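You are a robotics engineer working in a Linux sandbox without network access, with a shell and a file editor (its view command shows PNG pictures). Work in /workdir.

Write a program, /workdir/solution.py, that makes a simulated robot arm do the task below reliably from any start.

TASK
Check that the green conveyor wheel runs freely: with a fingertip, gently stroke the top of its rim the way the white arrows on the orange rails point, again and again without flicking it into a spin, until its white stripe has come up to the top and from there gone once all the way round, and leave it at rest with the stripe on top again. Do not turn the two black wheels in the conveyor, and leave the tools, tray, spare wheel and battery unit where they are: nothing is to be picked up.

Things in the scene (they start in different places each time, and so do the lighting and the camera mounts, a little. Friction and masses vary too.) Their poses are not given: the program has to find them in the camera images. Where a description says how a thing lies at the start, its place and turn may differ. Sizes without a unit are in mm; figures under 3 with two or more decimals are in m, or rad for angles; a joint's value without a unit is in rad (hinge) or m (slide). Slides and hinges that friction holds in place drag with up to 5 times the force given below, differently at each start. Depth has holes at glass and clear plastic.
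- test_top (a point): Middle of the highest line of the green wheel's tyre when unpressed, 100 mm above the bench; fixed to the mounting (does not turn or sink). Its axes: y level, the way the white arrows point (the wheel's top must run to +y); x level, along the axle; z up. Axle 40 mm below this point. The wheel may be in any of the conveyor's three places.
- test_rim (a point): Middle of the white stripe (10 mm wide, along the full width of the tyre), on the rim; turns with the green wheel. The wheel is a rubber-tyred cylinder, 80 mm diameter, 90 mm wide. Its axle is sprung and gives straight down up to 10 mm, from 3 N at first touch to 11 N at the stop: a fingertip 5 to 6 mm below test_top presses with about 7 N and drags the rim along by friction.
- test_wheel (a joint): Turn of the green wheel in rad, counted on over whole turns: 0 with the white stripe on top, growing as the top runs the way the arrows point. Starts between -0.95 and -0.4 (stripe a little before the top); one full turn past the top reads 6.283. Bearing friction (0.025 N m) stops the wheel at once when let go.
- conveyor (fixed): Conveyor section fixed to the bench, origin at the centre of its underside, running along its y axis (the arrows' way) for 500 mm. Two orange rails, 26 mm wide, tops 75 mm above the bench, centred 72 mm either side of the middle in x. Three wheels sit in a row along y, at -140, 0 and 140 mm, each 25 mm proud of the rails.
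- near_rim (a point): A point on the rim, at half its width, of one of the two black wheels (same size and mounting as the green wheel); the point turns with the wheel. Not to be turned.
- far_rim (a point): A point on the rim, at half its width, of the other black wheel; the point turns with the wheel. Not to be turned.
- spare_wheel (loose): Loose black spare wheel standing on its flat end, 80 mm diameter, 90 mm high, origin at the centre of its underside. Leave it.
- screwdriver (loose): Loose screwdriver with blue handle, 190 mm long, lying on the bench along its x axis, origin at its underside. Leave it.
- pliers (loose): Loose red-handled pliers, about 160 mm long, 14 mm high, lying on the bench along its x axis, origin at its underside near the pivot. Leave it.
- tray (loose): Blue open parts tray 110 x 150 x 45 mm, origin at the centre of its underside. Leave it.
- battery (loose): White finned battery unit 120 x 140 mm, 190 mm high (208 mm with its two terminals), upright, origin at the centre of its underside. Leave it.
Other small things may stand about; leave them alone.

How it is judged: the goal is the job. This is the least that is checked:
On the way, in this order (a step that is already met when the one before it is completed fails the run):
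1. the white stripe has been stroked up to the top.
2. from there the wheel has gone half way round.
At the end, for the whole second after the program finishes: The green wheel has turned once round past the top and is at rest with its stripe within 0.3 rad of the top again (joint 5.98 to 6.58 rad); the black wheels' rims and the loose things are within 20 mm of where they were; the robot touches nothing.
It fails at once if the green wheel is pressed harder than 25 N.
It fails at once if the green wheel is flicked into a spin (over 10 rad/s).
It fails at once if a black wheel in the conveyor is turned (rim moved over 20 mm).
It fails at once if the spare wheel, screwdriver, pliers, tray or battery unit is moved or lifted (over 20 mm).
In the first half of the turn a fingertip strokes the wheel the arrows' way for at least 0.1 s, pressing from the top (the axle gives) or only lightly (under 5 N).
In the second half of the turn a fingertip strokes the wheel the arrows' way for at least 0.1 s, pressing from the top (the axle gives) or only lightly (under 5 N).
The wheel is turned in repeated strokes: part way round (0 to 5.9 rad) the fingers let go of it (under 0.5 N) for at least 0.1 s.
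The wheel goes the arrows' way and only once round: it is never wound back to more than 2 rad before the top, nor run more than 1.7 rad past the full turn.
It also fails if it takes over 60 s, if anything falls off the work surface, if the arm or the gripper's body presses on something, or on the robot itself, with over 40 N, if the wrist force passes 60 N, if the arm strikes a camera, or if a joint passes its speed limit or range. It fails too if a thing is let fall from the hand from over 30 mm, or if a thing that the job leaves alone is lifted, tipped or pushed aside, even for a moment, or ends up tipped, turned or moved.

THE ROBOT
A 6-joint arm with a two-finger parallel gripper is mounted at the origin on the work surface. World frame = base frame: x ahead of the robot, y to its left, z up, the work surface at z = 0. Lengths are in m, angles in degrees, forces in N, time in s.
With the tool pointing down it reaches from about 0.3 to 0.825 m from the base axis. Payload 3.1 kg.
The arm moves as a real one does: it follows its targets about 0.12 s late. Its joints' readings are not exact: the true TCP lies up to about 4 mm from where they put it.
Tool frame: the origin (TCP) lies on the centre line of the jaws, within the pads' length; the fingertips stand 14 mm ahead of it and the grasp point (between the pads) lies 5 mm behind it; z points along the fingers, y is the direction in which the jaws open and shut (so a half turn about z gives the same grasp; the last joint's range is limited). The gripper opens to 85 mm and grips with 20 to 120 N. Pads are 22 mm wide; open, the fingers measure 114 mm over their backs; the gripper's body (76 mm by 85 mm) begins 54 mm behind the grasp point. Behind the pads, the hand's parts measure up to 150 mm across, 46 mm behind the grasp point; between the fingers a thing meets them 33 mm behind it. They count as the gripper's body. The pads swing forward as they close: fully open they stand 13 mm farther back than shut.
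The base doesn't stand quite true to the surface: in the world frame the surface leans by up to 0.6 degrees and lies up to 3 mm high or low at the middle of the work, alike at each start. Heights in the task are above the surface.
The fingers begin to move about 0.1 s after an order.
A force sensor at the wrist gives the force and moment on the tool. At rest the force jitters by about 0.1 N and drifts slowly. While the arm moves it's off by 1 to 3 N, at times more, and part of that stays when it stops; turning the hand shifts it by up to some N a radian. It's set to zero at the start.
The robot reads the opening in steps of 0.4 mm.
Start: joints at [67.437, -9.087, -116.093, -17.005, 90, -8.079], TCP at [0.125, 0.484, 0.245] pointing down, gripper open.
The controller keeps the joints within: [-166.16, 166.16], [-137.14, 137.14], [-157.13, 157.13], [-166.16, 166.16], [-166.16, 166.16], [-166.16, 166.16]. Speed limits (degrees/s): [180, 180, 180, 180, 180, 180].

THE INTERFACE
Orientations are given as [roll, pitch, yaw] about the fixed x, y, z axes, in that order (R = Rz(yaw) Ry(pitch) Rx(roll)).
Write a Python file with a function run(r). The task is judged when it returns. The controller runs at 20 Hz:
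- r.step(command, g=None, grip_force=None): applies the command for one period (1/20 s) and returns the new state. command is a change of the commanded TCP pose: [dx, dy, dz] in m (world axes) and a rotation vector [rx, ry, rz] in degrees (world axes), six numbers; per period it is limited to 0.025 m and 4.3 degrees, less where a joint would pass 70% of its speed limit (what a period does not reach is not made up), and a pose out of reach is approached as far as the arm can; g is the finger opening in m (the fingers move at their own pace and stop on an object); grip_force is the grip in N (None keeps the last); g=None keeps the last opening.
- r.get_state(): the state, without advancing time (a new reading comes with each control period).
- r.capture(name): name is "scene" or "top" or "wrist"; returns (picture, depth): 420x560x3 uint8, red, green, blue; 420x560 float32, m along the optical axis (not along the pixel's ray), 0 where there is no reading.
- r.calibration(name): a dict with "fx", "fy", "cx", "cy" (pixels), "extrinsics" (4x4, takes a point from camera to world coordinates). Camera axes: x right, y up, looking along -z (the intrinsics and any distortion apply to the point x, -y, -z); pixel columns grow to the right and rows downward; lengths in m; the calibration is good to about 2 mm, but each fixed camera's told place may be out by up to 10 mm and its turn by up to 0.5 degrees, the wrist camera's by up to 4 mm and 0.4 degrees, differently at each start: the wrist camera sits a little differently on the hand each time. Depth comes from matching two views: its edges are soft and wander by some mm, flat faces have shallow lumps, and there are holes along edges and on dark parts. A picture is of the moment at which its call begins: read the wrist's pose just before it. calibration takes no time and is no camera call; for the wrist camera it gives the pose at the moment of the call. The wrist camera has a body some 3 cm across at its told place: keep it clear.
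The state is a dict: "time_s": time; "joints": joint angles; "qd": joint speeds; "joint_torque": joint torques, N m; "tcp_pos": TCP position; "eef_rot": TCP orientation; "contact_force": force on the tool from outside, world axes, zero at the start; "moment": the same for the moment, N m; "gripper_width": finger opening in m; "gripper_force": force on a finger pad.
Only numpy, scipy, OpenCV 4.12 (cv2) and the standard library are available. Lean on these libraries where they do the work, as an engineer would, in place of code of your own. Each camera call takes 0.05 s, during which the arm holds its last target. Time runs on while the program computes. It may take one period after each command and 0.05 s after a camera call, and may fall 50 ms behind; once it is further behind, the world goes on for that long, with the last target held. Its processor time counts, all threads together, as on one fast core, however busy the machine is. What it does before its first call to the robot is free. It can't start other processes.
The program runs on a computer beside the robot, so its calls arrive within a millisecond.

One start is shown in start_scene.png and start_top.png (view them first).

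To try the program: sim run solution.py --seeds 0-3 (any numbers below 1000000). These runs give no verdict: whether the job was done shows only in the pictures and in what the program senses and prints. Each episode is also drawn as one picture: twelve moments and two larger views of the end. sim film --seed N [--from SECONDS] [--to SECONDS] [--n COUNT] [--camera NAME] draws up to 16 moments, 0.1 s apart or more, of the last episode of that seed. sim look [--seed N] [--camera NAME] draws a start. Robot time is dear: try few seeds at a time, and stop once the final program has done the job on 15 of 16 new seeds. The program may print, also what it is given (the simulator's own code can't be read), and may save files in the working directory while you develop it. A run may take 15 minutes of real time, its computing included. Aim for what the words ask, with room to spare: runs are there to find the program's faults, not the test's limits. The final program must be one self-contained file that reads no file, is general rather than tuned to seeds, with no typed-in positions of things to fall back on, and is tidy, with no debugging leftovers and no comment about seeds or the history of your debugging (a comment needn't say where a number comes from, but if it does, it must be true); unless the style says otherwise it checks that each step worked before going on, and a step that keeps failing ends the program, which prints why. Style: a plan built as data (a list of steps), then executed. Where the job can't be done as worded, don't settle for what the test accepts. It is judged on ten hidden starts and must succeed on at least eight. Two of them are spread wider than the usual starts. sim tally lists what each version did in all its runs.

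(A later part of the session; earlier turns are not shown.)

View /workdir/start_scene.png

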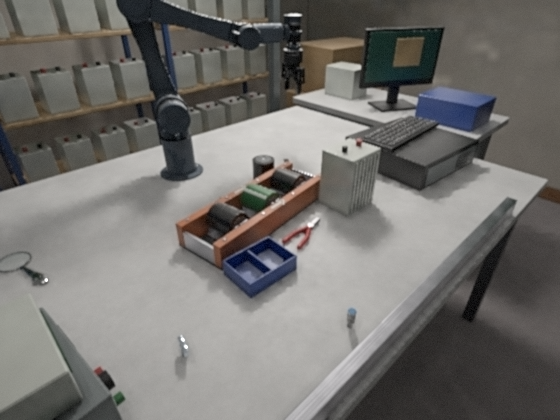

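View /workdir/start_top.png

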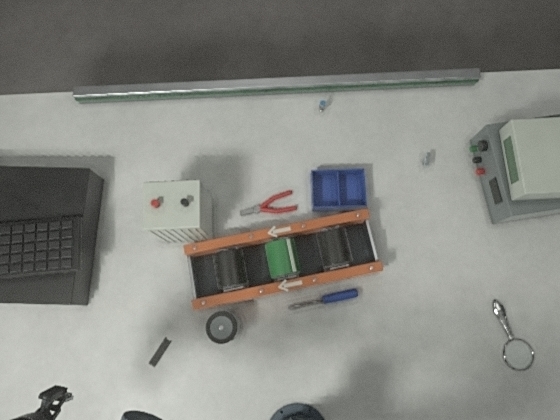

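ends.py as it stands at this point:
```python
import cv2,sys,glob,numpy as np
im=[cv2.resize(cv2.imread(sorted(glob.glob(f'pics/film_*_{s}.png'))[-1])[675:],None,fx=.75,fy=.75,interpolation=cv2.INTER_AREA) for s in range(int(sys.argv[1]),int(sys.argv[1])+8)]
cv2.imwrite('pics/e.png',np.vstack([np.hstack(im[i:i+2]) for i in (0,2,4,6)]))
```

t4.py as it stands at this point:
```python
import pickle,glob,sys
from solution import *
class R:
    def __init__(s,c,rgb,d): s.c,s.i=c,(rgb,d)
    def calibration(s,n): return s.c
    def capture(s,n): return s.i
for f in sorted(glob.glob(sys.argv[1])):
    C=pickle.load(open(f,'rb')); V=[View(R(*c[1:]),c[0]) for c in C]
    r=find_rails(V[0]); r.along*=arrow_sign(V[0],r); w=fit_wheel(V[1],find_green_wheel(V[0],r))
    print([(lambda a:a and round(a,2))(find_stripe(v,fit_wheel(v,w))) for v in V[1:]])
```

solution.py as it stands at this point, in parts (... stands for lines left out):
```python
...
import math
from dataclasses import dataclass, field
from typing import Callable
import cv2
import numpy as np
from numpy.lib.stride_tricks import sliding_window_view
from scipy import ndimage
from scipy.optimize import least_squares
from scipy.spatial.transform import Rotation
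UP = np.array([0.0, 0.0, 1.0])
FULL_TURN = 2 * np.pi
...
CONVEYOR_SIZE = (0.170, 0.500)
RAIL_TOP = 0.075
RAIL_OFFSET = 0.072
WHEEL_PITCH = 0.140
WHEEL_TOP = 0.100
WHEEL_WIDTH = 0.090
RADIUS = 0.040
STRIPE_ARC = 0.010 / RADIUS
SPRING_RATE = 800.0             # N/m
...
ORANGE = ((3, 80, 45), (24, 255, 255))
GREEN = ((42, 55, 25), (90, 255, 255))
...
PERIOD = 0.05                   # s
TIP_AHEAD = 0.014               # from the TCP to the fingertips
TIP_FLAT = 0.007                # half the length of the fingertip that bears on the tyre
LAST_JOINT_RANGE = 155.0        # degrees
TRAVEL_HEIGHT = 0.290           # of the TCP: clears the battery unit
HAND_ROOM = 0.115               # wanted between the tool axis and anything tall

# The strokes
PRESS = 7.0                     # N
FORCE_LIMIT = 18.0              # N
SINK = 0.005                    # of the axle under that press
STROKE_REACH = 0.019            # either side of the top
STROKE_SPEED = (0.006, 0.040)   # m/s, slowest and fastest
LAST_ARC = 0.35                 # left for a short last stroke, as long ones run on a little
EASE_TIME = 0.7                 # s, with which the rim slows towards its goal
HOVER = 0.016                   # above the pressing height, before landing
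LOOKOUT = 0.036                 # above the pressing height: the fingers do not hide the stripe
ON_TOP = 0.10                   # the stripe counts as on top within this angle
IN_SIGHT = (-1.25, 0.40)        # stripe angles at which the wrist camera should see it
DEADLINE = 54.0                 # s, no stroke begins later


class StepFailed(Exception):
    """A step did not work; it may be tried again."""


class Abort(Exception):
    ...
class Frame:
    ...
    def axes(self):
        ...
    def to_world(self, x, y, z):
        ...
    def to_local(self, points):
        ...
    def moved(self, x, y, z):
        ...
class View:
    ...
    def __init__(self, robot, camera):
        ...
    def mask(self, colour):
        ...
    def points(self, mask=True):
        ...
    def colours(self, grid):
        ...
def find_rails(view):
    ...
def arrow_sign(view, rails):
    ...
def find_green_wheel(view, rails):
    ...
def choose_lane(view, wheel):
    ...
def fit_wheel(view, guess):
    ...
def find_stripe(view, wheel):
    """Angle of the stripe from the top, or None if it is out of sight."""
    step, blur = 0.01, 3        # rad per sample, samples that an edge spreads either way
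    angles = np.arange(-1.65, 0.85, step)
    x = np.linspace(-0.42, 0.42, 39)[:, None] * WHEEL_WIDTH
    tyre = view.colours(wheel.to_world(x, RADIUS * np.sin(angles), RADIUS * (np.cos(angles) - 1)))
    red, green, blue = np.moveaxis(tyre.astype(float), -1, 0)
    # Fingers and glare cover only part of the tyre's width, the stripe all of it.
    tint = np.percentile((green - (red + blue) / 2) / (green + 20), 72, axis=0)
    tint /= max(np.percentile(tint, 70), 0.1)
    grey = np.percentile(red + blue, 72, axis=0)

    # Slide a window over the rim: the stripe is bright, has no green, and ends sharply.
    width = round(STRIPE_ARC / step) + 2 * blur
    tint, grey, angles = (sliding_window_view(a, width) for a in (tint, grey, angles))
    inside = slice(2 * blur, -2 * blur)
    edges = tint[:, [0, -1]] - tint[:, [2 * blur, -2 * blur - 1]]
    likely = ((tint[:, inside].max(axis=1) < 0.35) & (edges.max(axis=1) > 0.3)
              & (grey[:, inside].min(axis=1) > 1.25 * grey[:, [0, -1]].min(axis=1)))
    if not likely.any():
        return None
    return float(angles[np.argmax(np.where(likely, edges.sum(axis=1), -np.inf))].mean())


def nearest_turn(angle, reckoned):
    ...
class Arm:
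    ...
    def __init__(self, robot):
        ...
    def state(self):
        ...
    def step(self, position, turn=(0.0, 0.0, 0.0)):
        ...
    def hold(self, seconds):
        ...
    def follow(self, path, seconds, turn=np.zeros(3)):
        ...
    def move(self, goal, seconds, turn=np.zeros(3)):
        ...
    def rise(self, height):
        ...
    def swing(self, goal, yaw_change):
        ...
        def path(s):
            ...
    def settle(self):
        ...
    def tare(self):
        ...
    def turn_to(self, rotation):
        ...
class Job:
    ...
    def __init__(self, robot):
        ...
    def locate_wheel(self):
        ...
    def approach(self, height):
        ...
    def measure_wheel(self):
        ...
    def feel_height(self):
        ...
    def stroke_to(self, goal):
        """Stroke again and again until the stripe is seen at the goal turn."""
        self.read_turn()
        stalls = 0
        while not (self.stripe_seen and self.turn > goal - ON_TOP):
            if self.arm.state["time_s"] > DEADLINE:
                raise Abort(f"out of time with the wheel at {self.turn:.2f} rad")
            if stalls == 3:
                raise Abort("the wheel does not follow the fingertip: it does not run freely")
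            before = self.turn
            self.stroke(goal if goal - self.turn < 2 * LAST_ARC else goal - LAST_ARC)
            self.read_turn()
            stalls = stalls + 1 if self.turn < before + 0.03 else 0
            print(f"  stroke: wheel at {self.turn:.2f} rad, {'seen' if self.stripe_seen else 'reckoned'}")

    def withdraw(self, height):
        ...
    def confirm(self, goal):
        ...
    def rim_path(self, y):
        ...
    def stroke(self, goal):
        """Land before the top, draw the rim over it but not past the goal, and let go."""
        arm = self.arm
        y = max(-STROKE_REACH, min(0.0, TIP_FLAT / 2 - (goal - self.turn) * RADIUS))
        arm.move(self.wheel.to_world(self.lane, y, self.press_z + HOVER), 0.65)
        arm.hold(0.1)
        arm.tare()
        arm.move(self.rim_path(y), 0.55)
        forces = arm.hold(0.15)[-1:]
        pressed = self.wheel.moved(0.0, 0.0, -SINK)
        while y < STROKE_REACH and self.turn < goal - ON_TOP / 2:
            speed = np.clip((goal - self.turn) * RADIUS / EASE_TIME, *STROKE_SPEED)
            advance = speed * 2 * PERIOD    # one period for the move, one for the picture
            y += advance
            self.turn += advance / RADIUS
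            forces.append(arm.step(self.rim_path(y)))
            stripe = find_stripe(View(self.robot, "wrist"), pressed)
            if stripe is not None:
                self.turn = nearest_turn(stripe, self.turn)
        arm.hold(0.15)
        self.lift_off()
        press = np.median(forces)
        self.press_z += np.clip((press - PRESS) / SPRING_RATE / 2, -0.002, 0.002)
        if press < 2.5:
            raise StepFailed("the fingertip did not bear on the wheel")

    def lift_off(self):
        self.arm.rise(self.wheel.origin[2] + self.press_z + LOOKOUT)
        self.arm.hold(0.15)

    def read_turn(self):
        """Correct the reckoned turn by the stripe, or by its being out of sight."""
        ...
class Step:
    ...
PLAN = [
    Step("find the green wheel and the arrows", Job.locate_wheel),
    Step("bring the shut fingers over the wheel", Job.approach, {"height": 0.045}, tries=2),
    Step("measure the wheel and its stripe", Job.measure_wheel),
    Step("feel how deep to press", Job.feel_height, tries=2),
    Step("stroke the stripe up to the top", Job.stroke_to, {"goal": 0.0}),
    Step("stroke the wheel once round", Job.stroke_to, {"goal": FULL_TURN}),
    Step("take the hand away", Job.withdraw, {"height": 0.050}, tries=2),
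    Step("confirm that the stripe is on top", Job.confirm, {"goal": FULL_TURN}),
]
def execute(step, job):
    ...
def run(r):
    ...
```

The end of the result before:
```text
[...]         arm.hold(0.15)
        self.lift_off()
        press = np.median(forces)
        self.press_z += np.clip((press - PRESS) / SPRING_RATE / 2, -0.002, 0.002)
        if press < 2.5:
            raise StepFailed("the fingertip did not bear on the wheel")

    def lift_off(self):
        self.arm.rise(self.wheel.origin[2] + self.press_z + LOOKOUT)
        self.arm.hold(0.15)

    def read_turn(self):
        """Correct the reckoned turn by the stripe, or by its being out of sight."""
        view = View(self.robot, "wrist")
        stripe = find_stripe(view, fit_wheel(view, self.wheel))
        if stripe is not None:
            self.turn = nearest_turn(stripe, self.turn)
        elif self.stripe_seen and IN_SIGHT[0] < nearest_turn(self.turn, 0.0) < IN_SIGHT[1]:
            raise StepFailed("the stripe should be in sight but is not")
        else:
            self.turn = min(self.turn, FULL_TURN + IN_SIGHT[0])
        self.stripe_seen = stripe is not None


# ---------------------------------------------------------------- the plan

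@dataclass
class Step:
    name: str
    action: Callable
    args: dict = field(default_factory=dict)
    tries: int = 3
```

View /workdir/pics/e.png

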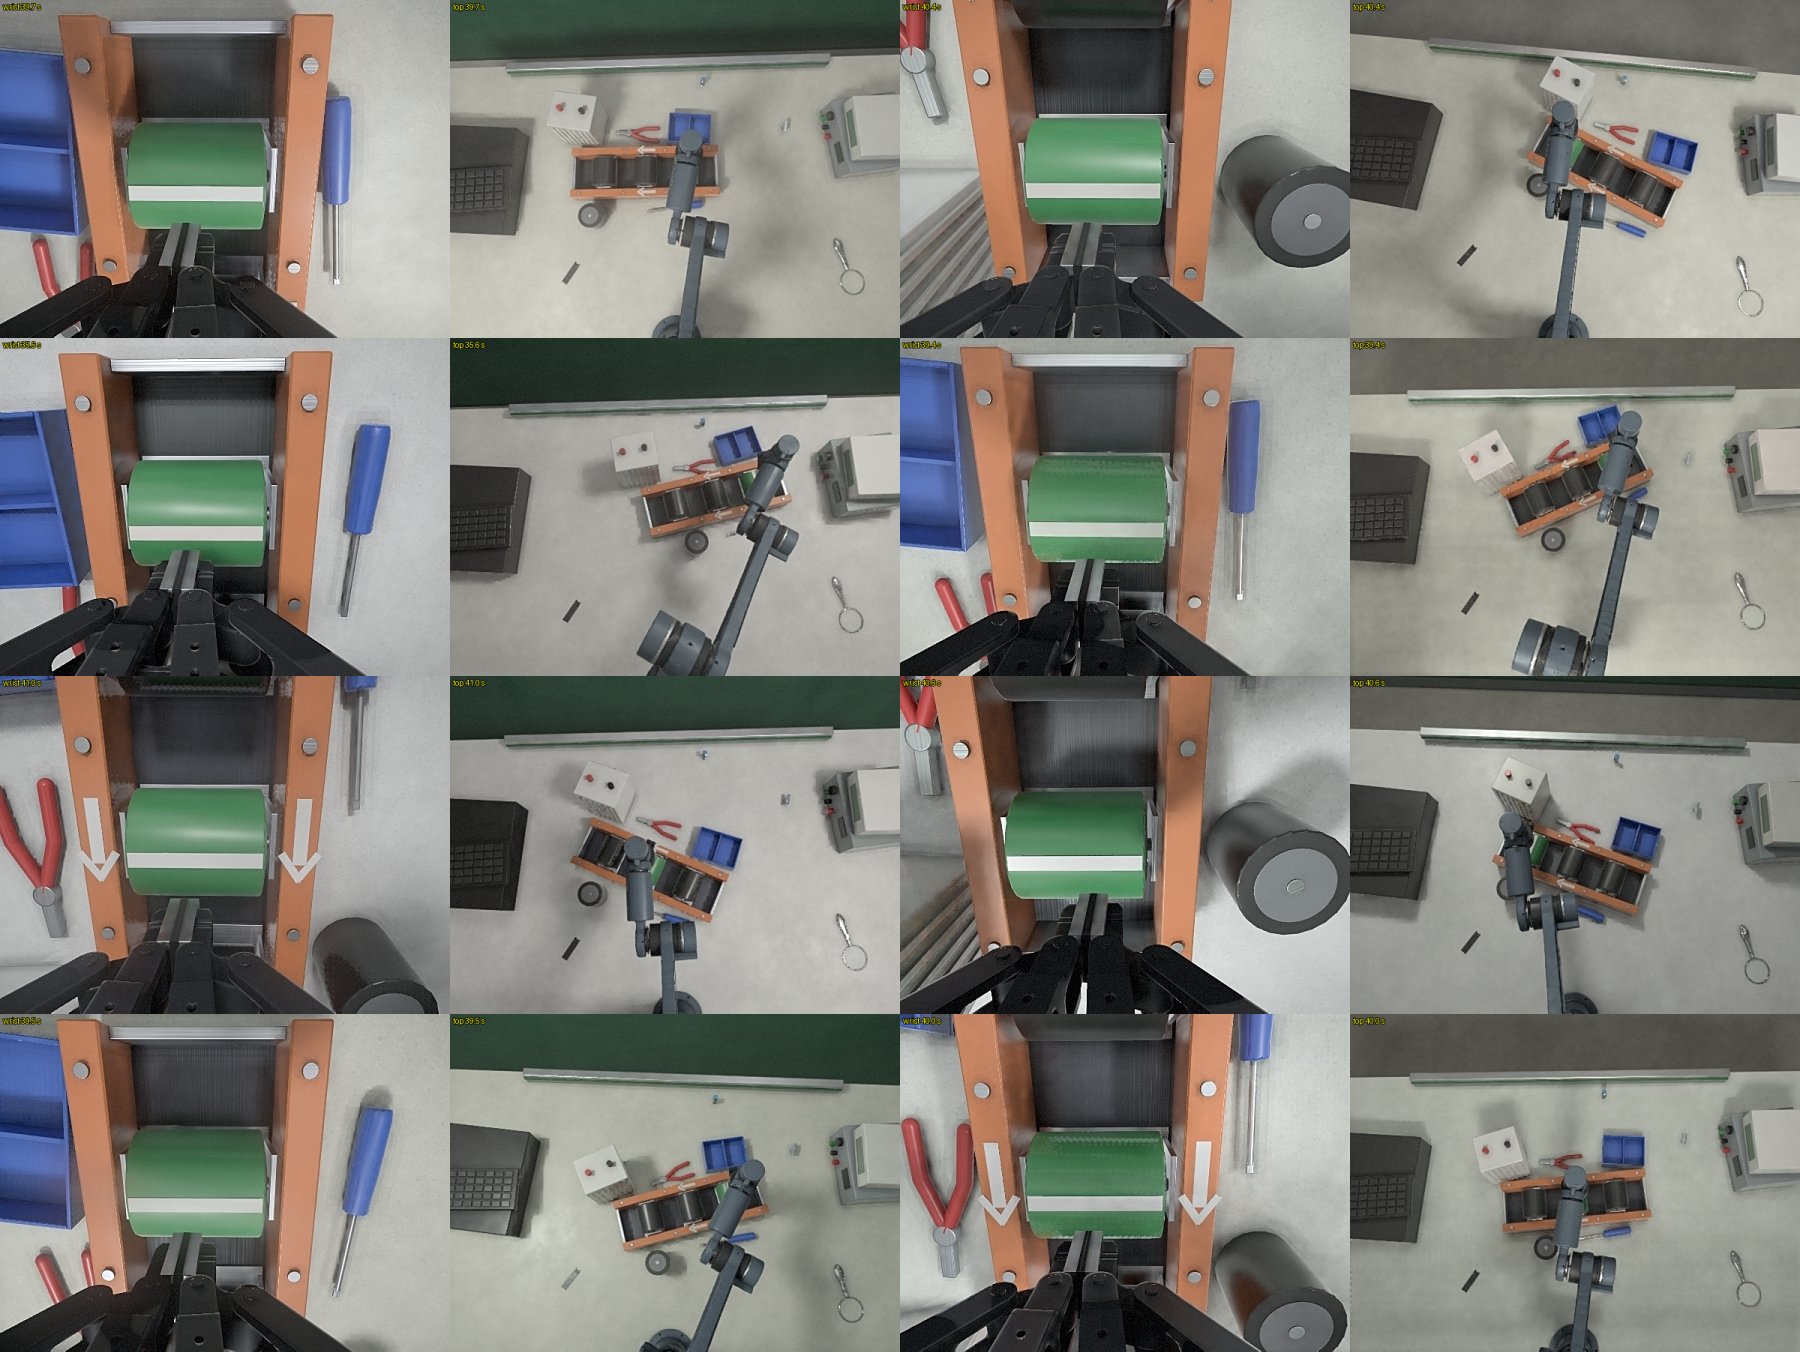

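```bash
cd /workdir; sim run solution.py --seeds 108-115 > o2.txt; grep -v -E " s: |drawn" o2.txt | sed 's/stroke: wheel at//;s/ rad, seen/s/;s/ rad, reckoned/r/' | tr -s ' \n' ' ' | sed 's/seed/\nseed/g'; python3 ends.py 108; echo; sim tally | tail -30
```

View /workdir/pics/e.png

```text

seed 108: ran (39.65 s) peaks (forces smoothed over 0.04 s; joint_speed as a share of its limit): {'wrist_N': 8.96, 'joint_speed': 0.23} printed: -0.38s -0.05s 0.76r 1.76r 2.76r 3.76r 5.78s 6.24s the wheel runs freely and rests at 6.24 rad, stripe on top Done. 
seed 109: ran (40.9 s) peaks (forces smoothed over 0.04 s; joint_speed as a share of its limit): {'wrist_N': 10.2, 'joint_speed': 0.26} printed: 0.03s 0.87r 1.87r 2.87r 3.87r 5.09s 5.91s 6.28s the wheel runs freely and rests at 6.28 rad, stripe on top Done. 
seed 110: ran (36.4 s) peaks (forces smoothed over 0.04 s; joint_speed as a share of its limit): {'wrist_N': 10.21, 'joint_speed': 0.22} printed: 0.03s 0.79r 1.79r 2.79r 3.79r 5.67s 6.25s the wheel runs freely and rests at 6.25 rad, stripe on top Done. 
seed 111: ran (36.2 s) peaks (forces smoothed over 0.04 s; joint_speed as a share of its limit): {'wrist_N': 10.2, 'joint_speed': 0.24} printed: 0.06s 0.87r 1.87r 2.87r 5.12s 5.97s 6.30s the wheel runs freely and rests at 6.30 rad, stripe on top Done. 
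seed 112: ran (43.65 s) peaks (forces smoothed over 0.04 s; joint_speed as a share of its limit): {'wrist_N': 12.36, 'joint_speed': 0.22} printed: -0.35s -0.03s 0.74r 1.74r 2.74r 3.74r 5.18s 5.91s 6.23s the wheel runs freely and rests at 6.23 rad, stripe on top Done. 
seed 113: ran (56.8 s) peaks (forces smoothed over 0.04 s; joint_speed as a share of its limit): {'wrist_N': 9.42, 'joint_speed': 0.26} printed: -0.03s 0.92r 1.92r 2.92r 0.83r -1.15s -0.10s 0.69r 1.69r 0.85r 0.92r 5.06s 5.91s Stopped at 'stroke the wheel once round': out of time with the wheel at 5.91 rad 
seed 114: ran (36.35 s) peaks (forces smoothed over 0.04 s; joint_speed as a share of its limit): {'wrist_N': 10.06, 'joint_speed': 0.24} printed: 0.02s 0.79r 1.79r 2.79r 4.83s 5.86s 6.28s the wheel runs freely and rests at 6.28 rad, stripe on top Done. 
seed 115: ran (43.4 s) peaks (forces smoothed over 0.04 s; joint_speed as a share of its limit): {'wrist_N': 10.87, 'joint_speed': 0.23} printed: -0.36s -0.01s 0.84r 1.84r 2.84r 3.84r 5.08s 5.90s 6.23s the wheel runs freely and rests at 6.24 rad, stripe on top Done. 8 run 
version 1, grab.py: 8 runs, on seeds 0-7; peak wrist force 0 N, highest fall 0 mm, largest shift of a thing to be left alone 0 mm
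version 2, ex.py: 1 runs, on seeds 0; peak wrist force 8 N, highest fall 0 mm, largest shift of a thing to be left alone 0 mm
version 3, dbg.py: 2 runs, on seeds 0-1; peak wrist force 9 N, highest fall 0 mm, largest shift of a thing to be left alone 0 mm
version 4, tr.py: 1 runs, on seeds 0; peak wrist force 9 N, highest fall 0 mm, largest shift of a thing to be left alone 0 mm
version 5, dbg.py: 4 runs, on seeds 2-5; peak wrist force 10 N, highest fall 0 mm, largest shift of a thing to be left alone 0 mm
version 6, dbg.py: 4 runs, on seeds 2-5; peak wrist force 11 N, highest fall 0 mm, largest shift of a thing to be left alone 0 mm
version 7, dbg.py: 3 runs, on seeds 2-4; peak wrist force 9 N, highest fall 0 mm, largest shift of a thing to be left alone 0 mm
version 8, tr.py: 1 runs, on seeds 4; peak wrist force 9 N, highest fall 0 mm, largest shift of a thing to be left alone 0 mm
version 9, solution.py as it stands: 16 runs, on seeds 100-115; peak wrist force 12 N, highest fall 0 mm, largest shift of a thing to be left alone 0 mm
```

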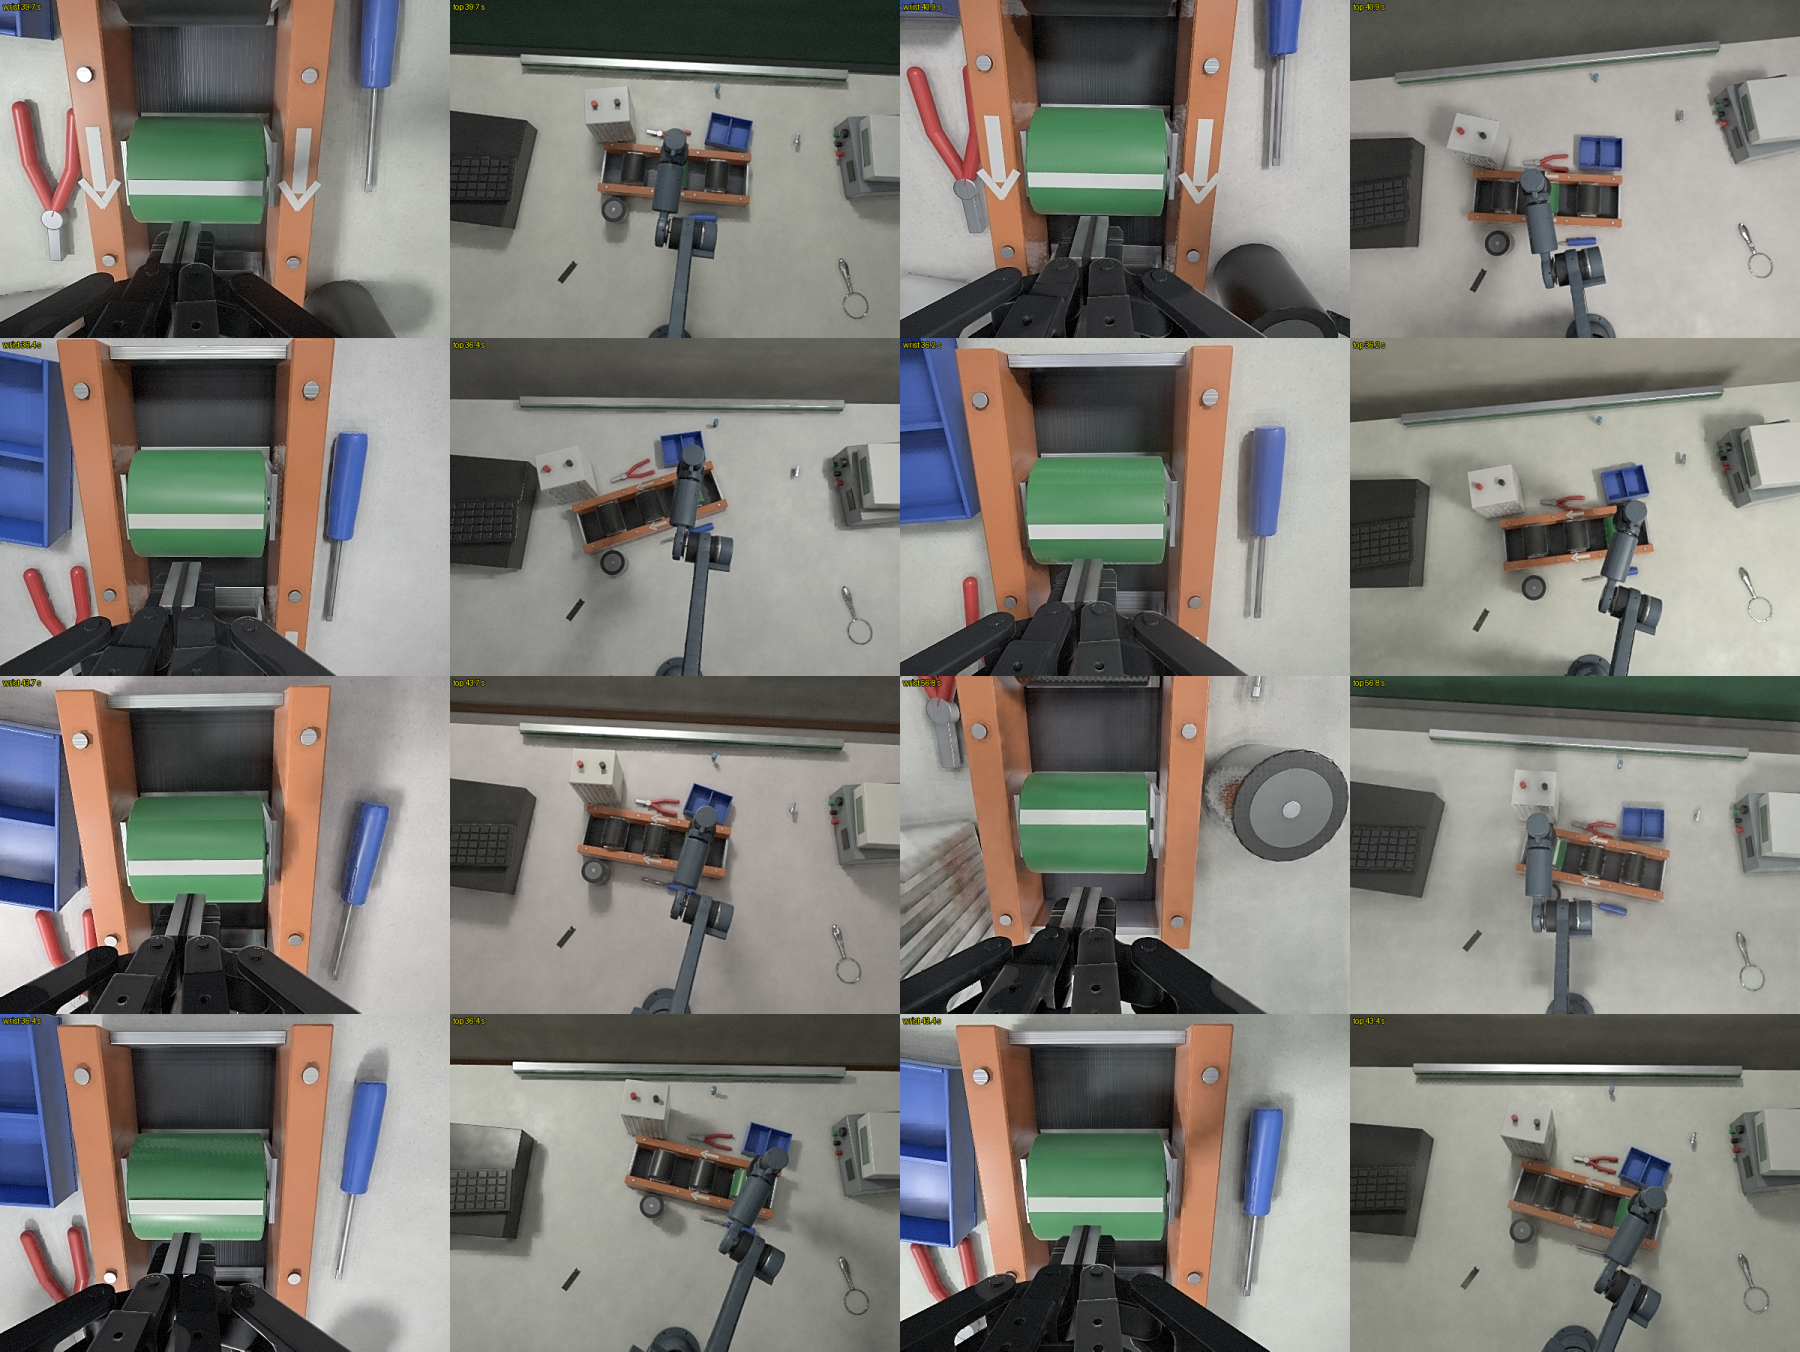

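```bash
cd /workdir; grep -A8 "seed 113: ran" o2.txt | tail -5; sim film --seed 113 --from 24.0 --to 25.6 --n 12 --camera wrist | tee f.txt; cp $(grep -o '/workdir/pics/.*png' f.txt) pics/f.png
```

View /workdir/pics/f.png

```text
    0.1 s: bring the shut fingers over the wheel
    6.0 s: measure the wheel and its stripe
    6.1 s: feel how deep to press
    9.3 s: stroke the stripe up to the top
      stroke: wheel at -0.03 rad, seen
picture: /workdir/pics/part_0_113.png
```

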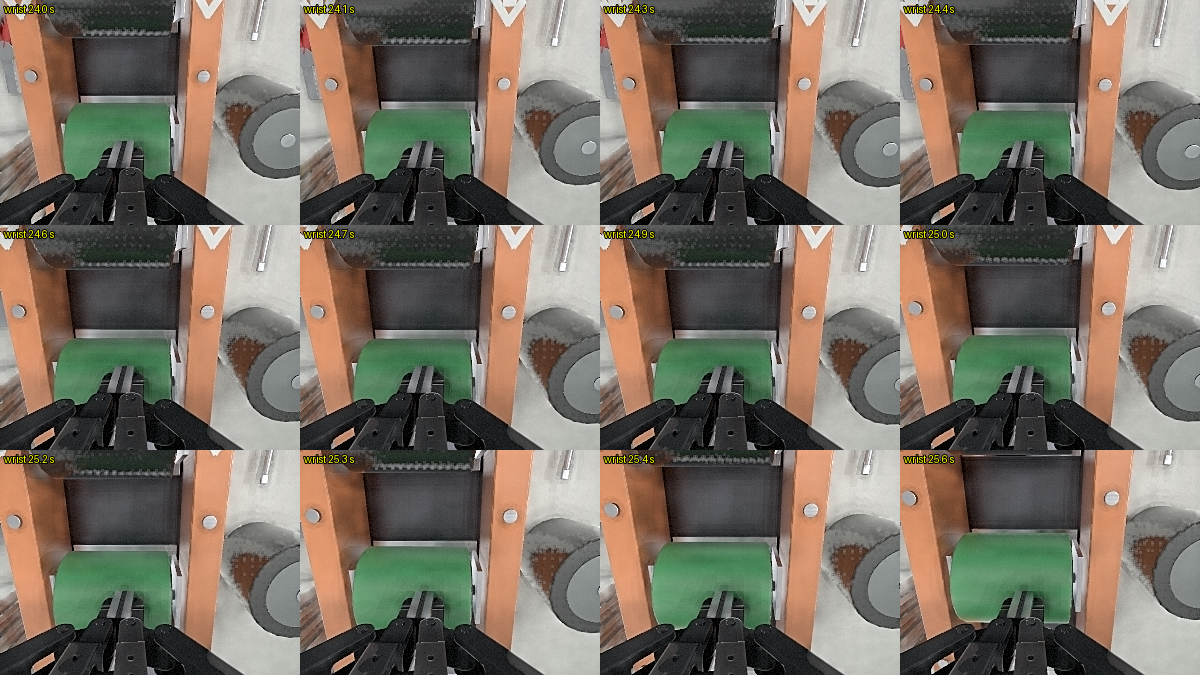

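```bash
cd /workdir; python3 - <<'E'
s=open('solution.py').read()
def rep(a,b):
    global s
    assert s.count(a)==1,a
    s=s.replace(a,b)
rep('''            stripe = find_stripe(View(self.robot, "wrist"), pressed)
            if stripe is not None:
                self.turn = nearest_turn(stripe, self.turn)
''','''            self.track_stripe(pressed)
''')
rep('''    def lift_off(self):''','''    def track_stripe(self, wheel):
        """Spend one period following a stripe that was in sight before the stroke.

        Close to the tyre the hand's grey parts can look like the stripe, so a reading
        counts only if it continues the known turn.
        """
        if not self.stripe_seen:
            self.arm.hold(PERIOD)
            return
        stripe = find_stripe(View(self.robot, "wrist"), wheel)
        if stripe is not None and abs(nearest_turn(stripe, self.turn) - self.turn) < TRACK_GATE:
            self.turn = nearest_turn(stripe, self.turn)

    def lift_off(self):''')
rep("one for the picture","one for tracking")
rep("DEADLINE =","TRACK_GATE = 0.40               # most that one reading may correct the turn during a stroke\nDEADLINE =")
rep('''FORCE_LIMIT = 18.0              # N
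SINK = 0.005                    # of the axle under that press
''','''SINK = 0.005                    # of the axle under that press
FORCE_LIMIT = 18.0              # N
''')
rep('''    likely = (''','''    tyre_grey = np.where(tint[:, 0] > tint[:, -1], grey[:, 0], grey[:, -1])
    likely = (''')
rep("1.25 * grey[:, [0, -1]].min(axis=1)","1.25 * tyre_grey")
open('solution.py','w').write(s)
E
python3 t4.py 'old/r_*'; python3 t4.py 'data/r_*'; sim run solution.py --seeds 113
```

```text
[-0.55, -0.54, -0.3, -0.29, -0.28, -0.28, -0.28, -0.29, -0.27]
[-0.58, -0.58, -0.21, -0.08, -0.09, None, None, None, None, None, -1.25, -0.42, -0.03, None]
[-0.79, -0.72, -0.13, -0.1, -0.57, -0.16, -0.11, -0.59, -0.17, -0.12, -0.6, -0.17, -0.07, -0.56, -0.15, -0.11]
[-0.63, -0.63, -0.1, -0.55, -0.14, -0.11, -0.53, -0.19, -0.15, -0.57, -0.12, -0.57, -0.14, -0.12, -0.54, -0.18]
[-0.63, -0.63, -0.2, 0.0, 0.0, None, None, None, None, -1.01, 0.04, 0.04]
[-0.79, -0.73, -0.17, -0.07, -0.06, None, None, None, None, -1.43, -0.39, 0.07, 0.07]
[-0.58, -0.58, -0.2, -0.1, -0.06, -0.06, None, None, None, None, None, -1.27, -0.42, -0.12, -0.07, -0.07]
[-0.55, -0.55, -0.25, -0.22, -0.14, -0.11, -0.09, -0.08, -0.09, -0.08, -0.08, -0.08, -0.08, -0.08, -0.08, 0.57, None, None]
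seed 113: ran (39.9 s)
  peaks (forces smoothed over 0.04 s; joint_speed as a share of its limit): {'wrist_N': 9.14, 'joint_speed': 0.26}
  printed:
    0.0 s: find the green wheel and the arrows
    0.1 s: bring the shut fingers over the wheel
    6.0 s: measure the wheel and its stripe
    6.1 s: feel how deep to press
    9.3 s: stroke the stripe up to the top
      stroke: wheel at -0.03 rad, seen
    13.1 s: stroke the wheel once round
      stroke: wheel at 0.92 rad, reckoned
      stroke: wheel at 1.92 rad, reckoned
      stroke: wheel at 2.92 rad, reckoned
      stroke: wheel at 3.92 rad, reckoned
      stroke: wheel at 5.14 rad, seen
      stroke: wheel at 5.90 rad, seen
      stroke: wheel at 6.24 rad, seen
    37.5 s: take the hand away
    38.5 s: confirm that the stripe is on top
      the wheel runs freely and rests at 6.23 rad, stripe on top
    Done.
seed 113 drawn, picture: /workdir/pics/film_41_113.png
1 run
```

```bash
cd /workdir; sim run solution.py --seeds 200-215 > o3.txt; grep -v -E "^ +[0-9.]+ s: |drawn" o3.txt | sed 's/stroke: wheel at//;s/ rad, seen/s/;s/ rad, reckoned/r/;s/peaks.*limit)//' | tr -s ' \n' ' ' | sed 's/seed/\nseed/g'; python3 ends.py 200; cp pics/e.png pics/e1.png; python3 ends.py 208; echo; sim tally | tail -2
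```

View /workdir/pics/e1.png

View /workdir/pics/e.png

```text

seed 200: ran (44.45 s) : {'wrist_N': 9.58, 'joint_speed': 0.25} printed: -0.35s 0.00s 0.90r 1.90r 2.90r 3.90r 5.15s 5.91s 6.27s the wheel runs freely and rests at 6.27 rad, stripe on top Done. 
seed 201: ran (39.3 s) : {'wrist_N': 10.0, 'joint_speed': 0.21} printed: -0.29s 0.06s 0.92r 1.92r 2.92r 5.24s 5.95s 6.34s the wheel runs freely and rests at 6.33 rad, stripe on top Done. 
seed 202: ran (39.95 s) : {'wrist_N': 9.27, 'joint_speed': 0.26} printed: -0.03s 0.79r 1.79r 2.79r 3.79r 5.14s 5.92s 6.24s the wheel runs freely and rests at 6.25 rad, stripe on top Done. 
seed 203: ran (39.0 s) : {'wrist_N': 9.04, 'joint_speed': 0.23} printed: -0.02s 0.84r 1.84r 2.84r 3.84r 5.23s 5.89s 6.25s the wheel runs freely and rests at 6.26 rad, stripe on top Done. 
seed 204: ran (40.25 s) : {'wrist_N': 9.53, 'joint_speed': 0.27} printed: -0.04s 0.74r 1.74r 2.74r 3.74r 5.11s 5.93s 6.25s the wheel runs freely and rests at 6.25 rad, stripe on top Done. 
seed 205: ran (40.6 s) : {'wrist_N': 9.43, 'joint_speed': 0.25} printed: -0.03s 0.83r 1.83r 2.83r 3.83r 5.10s 5.91s 6.26s the wheel runs freely and rests at 6.26 rad, stripe on top Done. 
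seed 206: ran (40.3 s) : {'wrist_N': 12.36, 'joint_speed': 0.29} printed: 0.02s 0.84r 1.84r 2.84r 3.84r 4.84r 5.82s 6.28s the wheel runs freely and rests at 6.27 rad, stripe on top Done. 
seed 207: ran (43.3 s) : {'wrist_N': 9.7, 'joint_speed': 0.23} printed: -0.38s -0.04s 0.78r 1.78r 2.78r 3.78r 5.30s 5.89s 6.24s the wheel runs freely and rests at 6.23 rad, stripe on top Done. 
seed 208: ran (40.05 s) : {'wrist_N': 10.56, 'joint_speed': 0.27} printed: -0.02s 0.59r 1.59r 2.59r 3.59r 4.59r 5.64s 6.25s the wheel runs freely and rests at 6.25 rad, stripe on top Done. 
seed 209: ran (44.1 s) : {'wrist_N': 10.49, 'joint_speed': 0.25} printed: -0.37s -0.02s 0.68r 1.68r 2.68r 3.68r 5.10s 5.95s 6.25s the wheel runs freely and rests at 6.25 rad, stripe on top Done. 
seed 210: ran (39.7 s) : {'wrist_N': 11.84, 'joint_speed': 0.29} printed: -0.06s 0.82r 1.82r 2.82r 3.82r 5.12s 5.90s 6.24s the wheel runs freely and rests at 6.24 rad, stripe on top Done. 
seed 211: ran (39.7 s) : {'wrist_N': 10.2, 'joint_speed': 0.25} printed: 0.00s 0.91r 1.91r 2.91r 3.91r 5.27s 5.92s 6.28s the wheel runs freely and rests at 6.28 rad, stripe on top Done. 
seed 212: ran (39.1 s) : {'wrist_N': 9.21, 'joint_speed': 0.25} printed: -0.24s 0.07s 0.94r 1.94r 2.94r 3.94r 5.76s 6.30s the wheel runs freely and rests at 6.31 rad, stripe on top Done. 
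seed 213: ran (40.1 s) : {'wrist_N': 9.3, 'joint_speed': 0.25} printed: -0.04s 0.81r 1.81r 2.81r 3.81r 4.86s 5.75s 6.24s the wheel runs freely and rests at 6.25 rad, stripe on top Done. 
seed 214: ran (40.15 s) : {'wrist_N': 9.86, 'joint_speed': 0.26} printed: -0.03s 0.62r 1.62r 2.62r 3.62r 5.15s 5.91s 6.27s the wheel runs freely and rests at 6.27 rad, stripe on top Done. 
seed 215: ran (38.65 s) : {'wrist_N': 9.29, 'joint_speed': 0.23} printed: -0.34s -0.01s 0.79r 1.79r 2.79r 3.79r 6.04s 6.30s the wheel runs freely and rests at 6.30 rad, stripe on top Done. 16 run 
version 9, solution.py: 16 runs, on seeds 100-115; peak wrist force 12 N, highest fall 0 mm, largest shift of a thing to be left alone 0 mm
version 10, solution.py as it stands: 17 runs, on seeds 113,200-215; peak wrist force 12 N, highest fall 0 mm, largest shift of a thing to be left alone 0 mm
```

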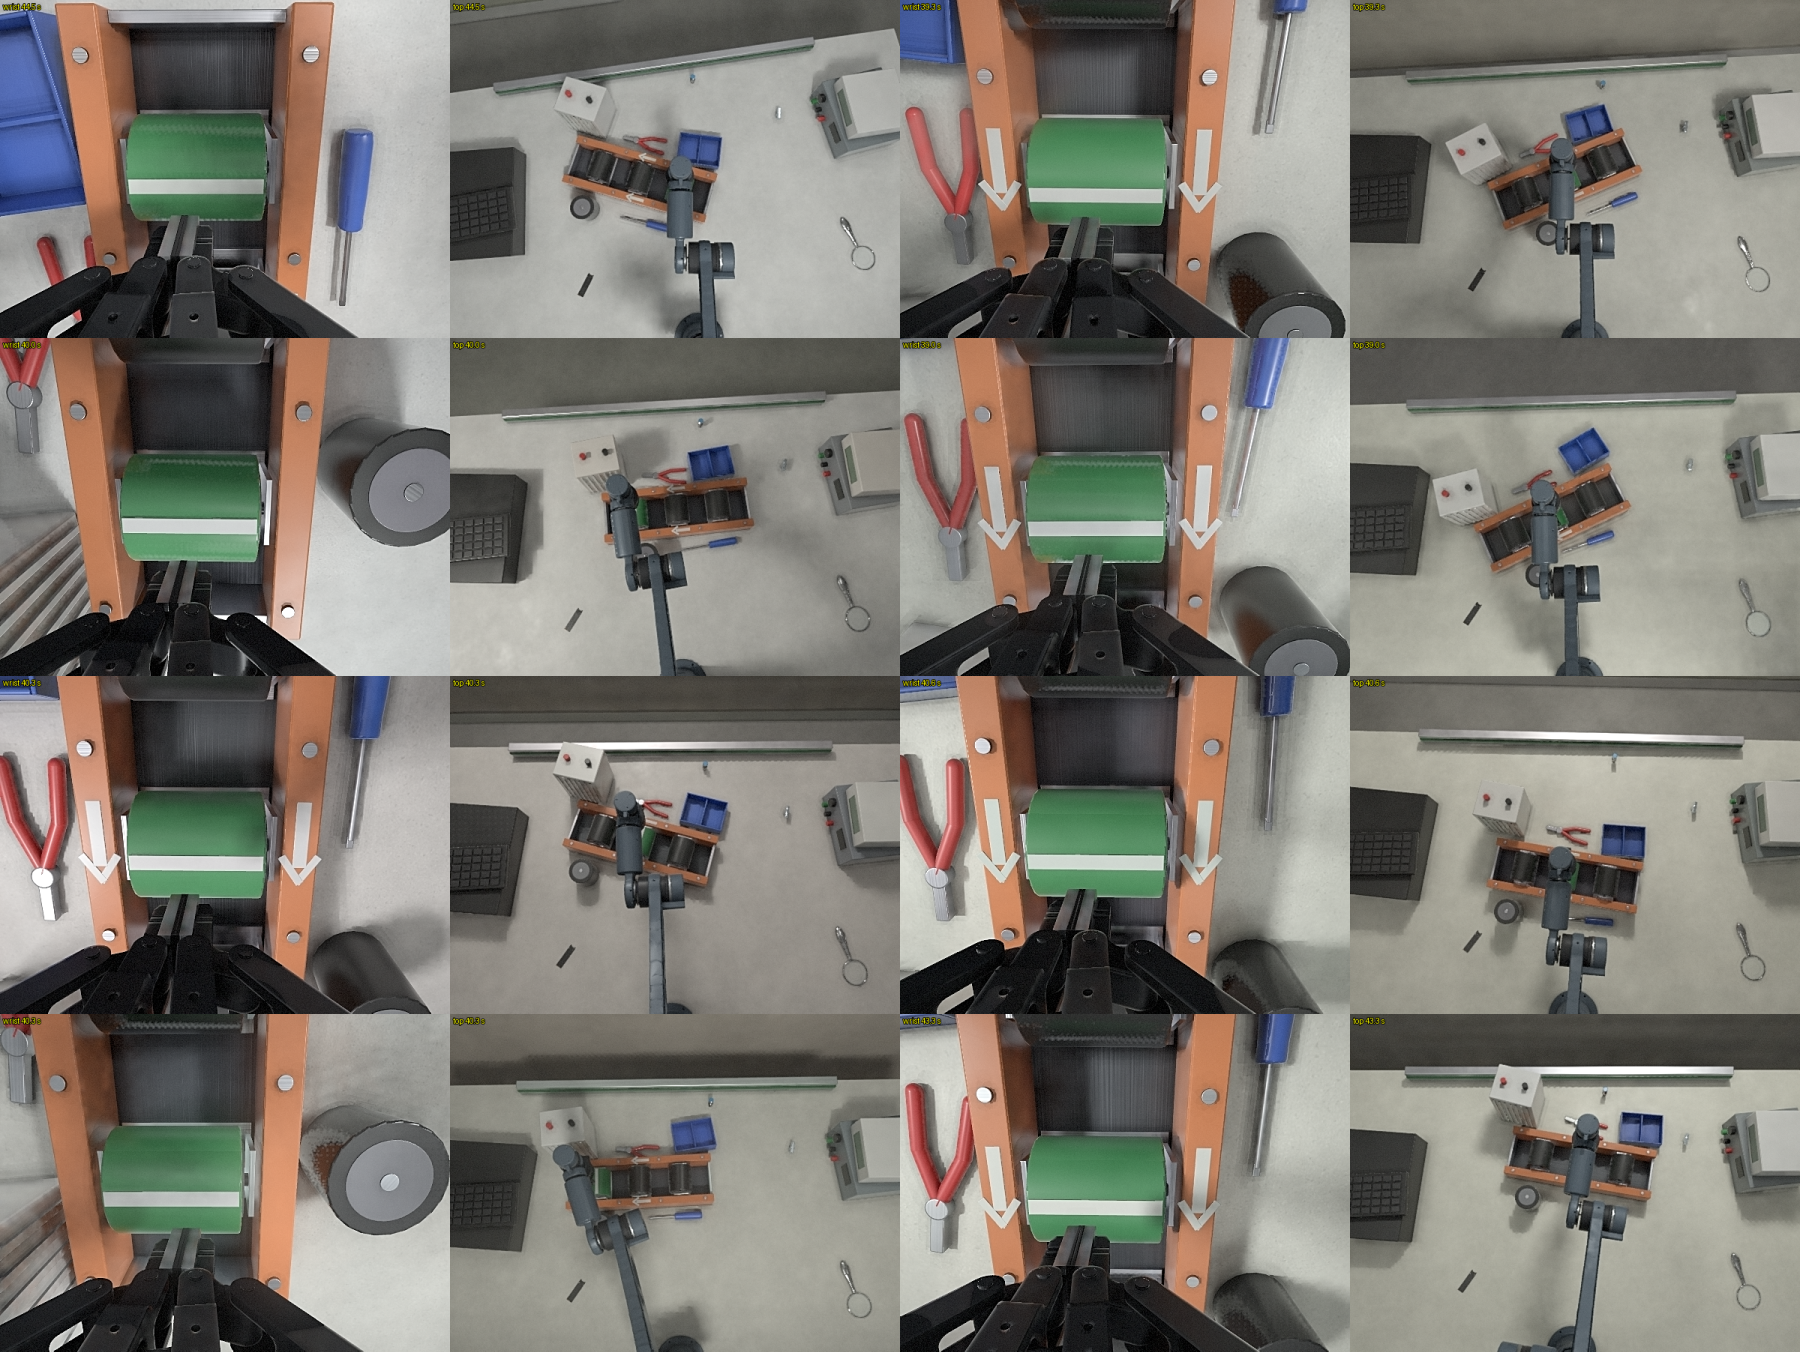

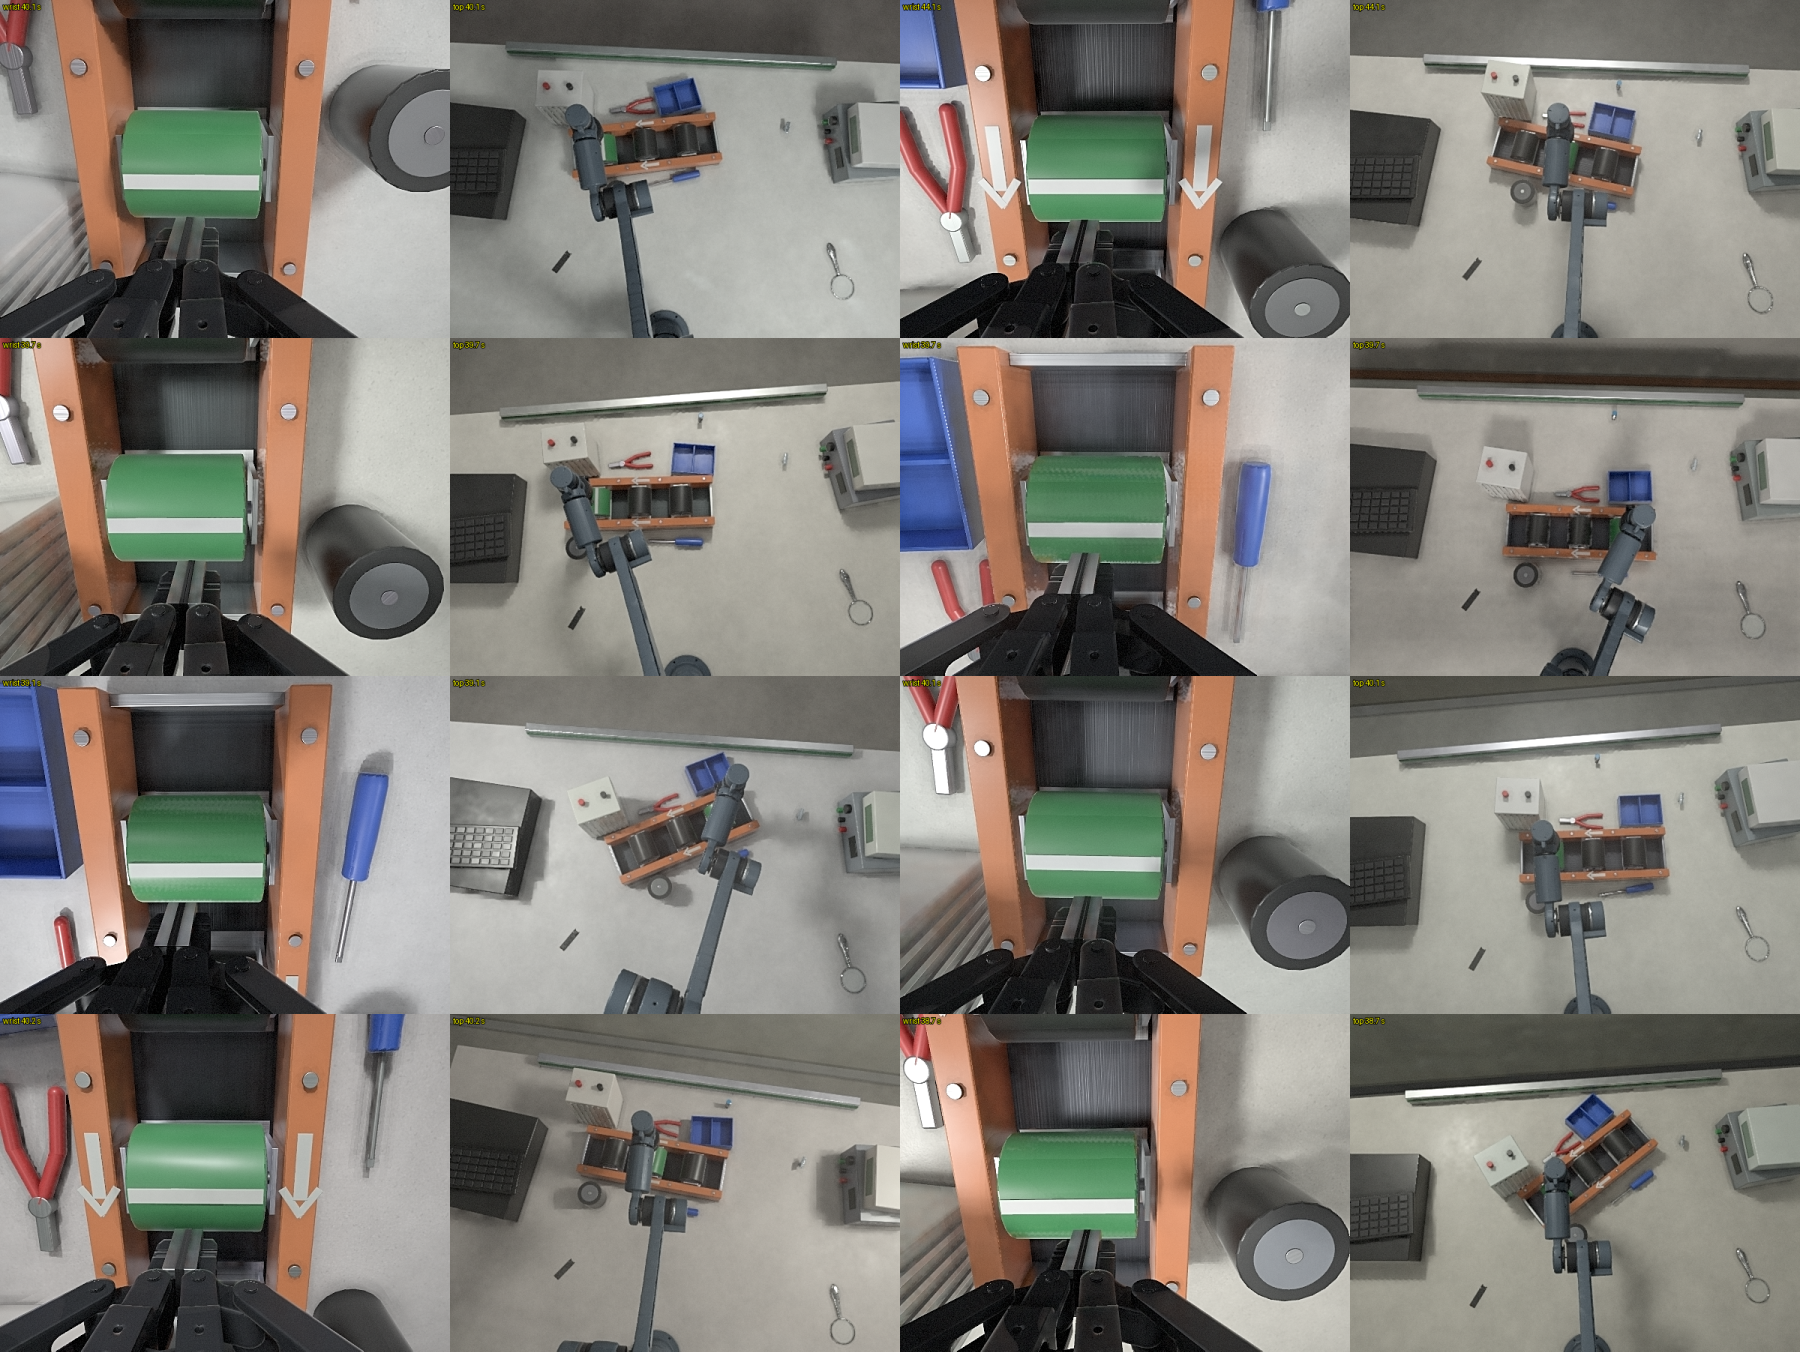

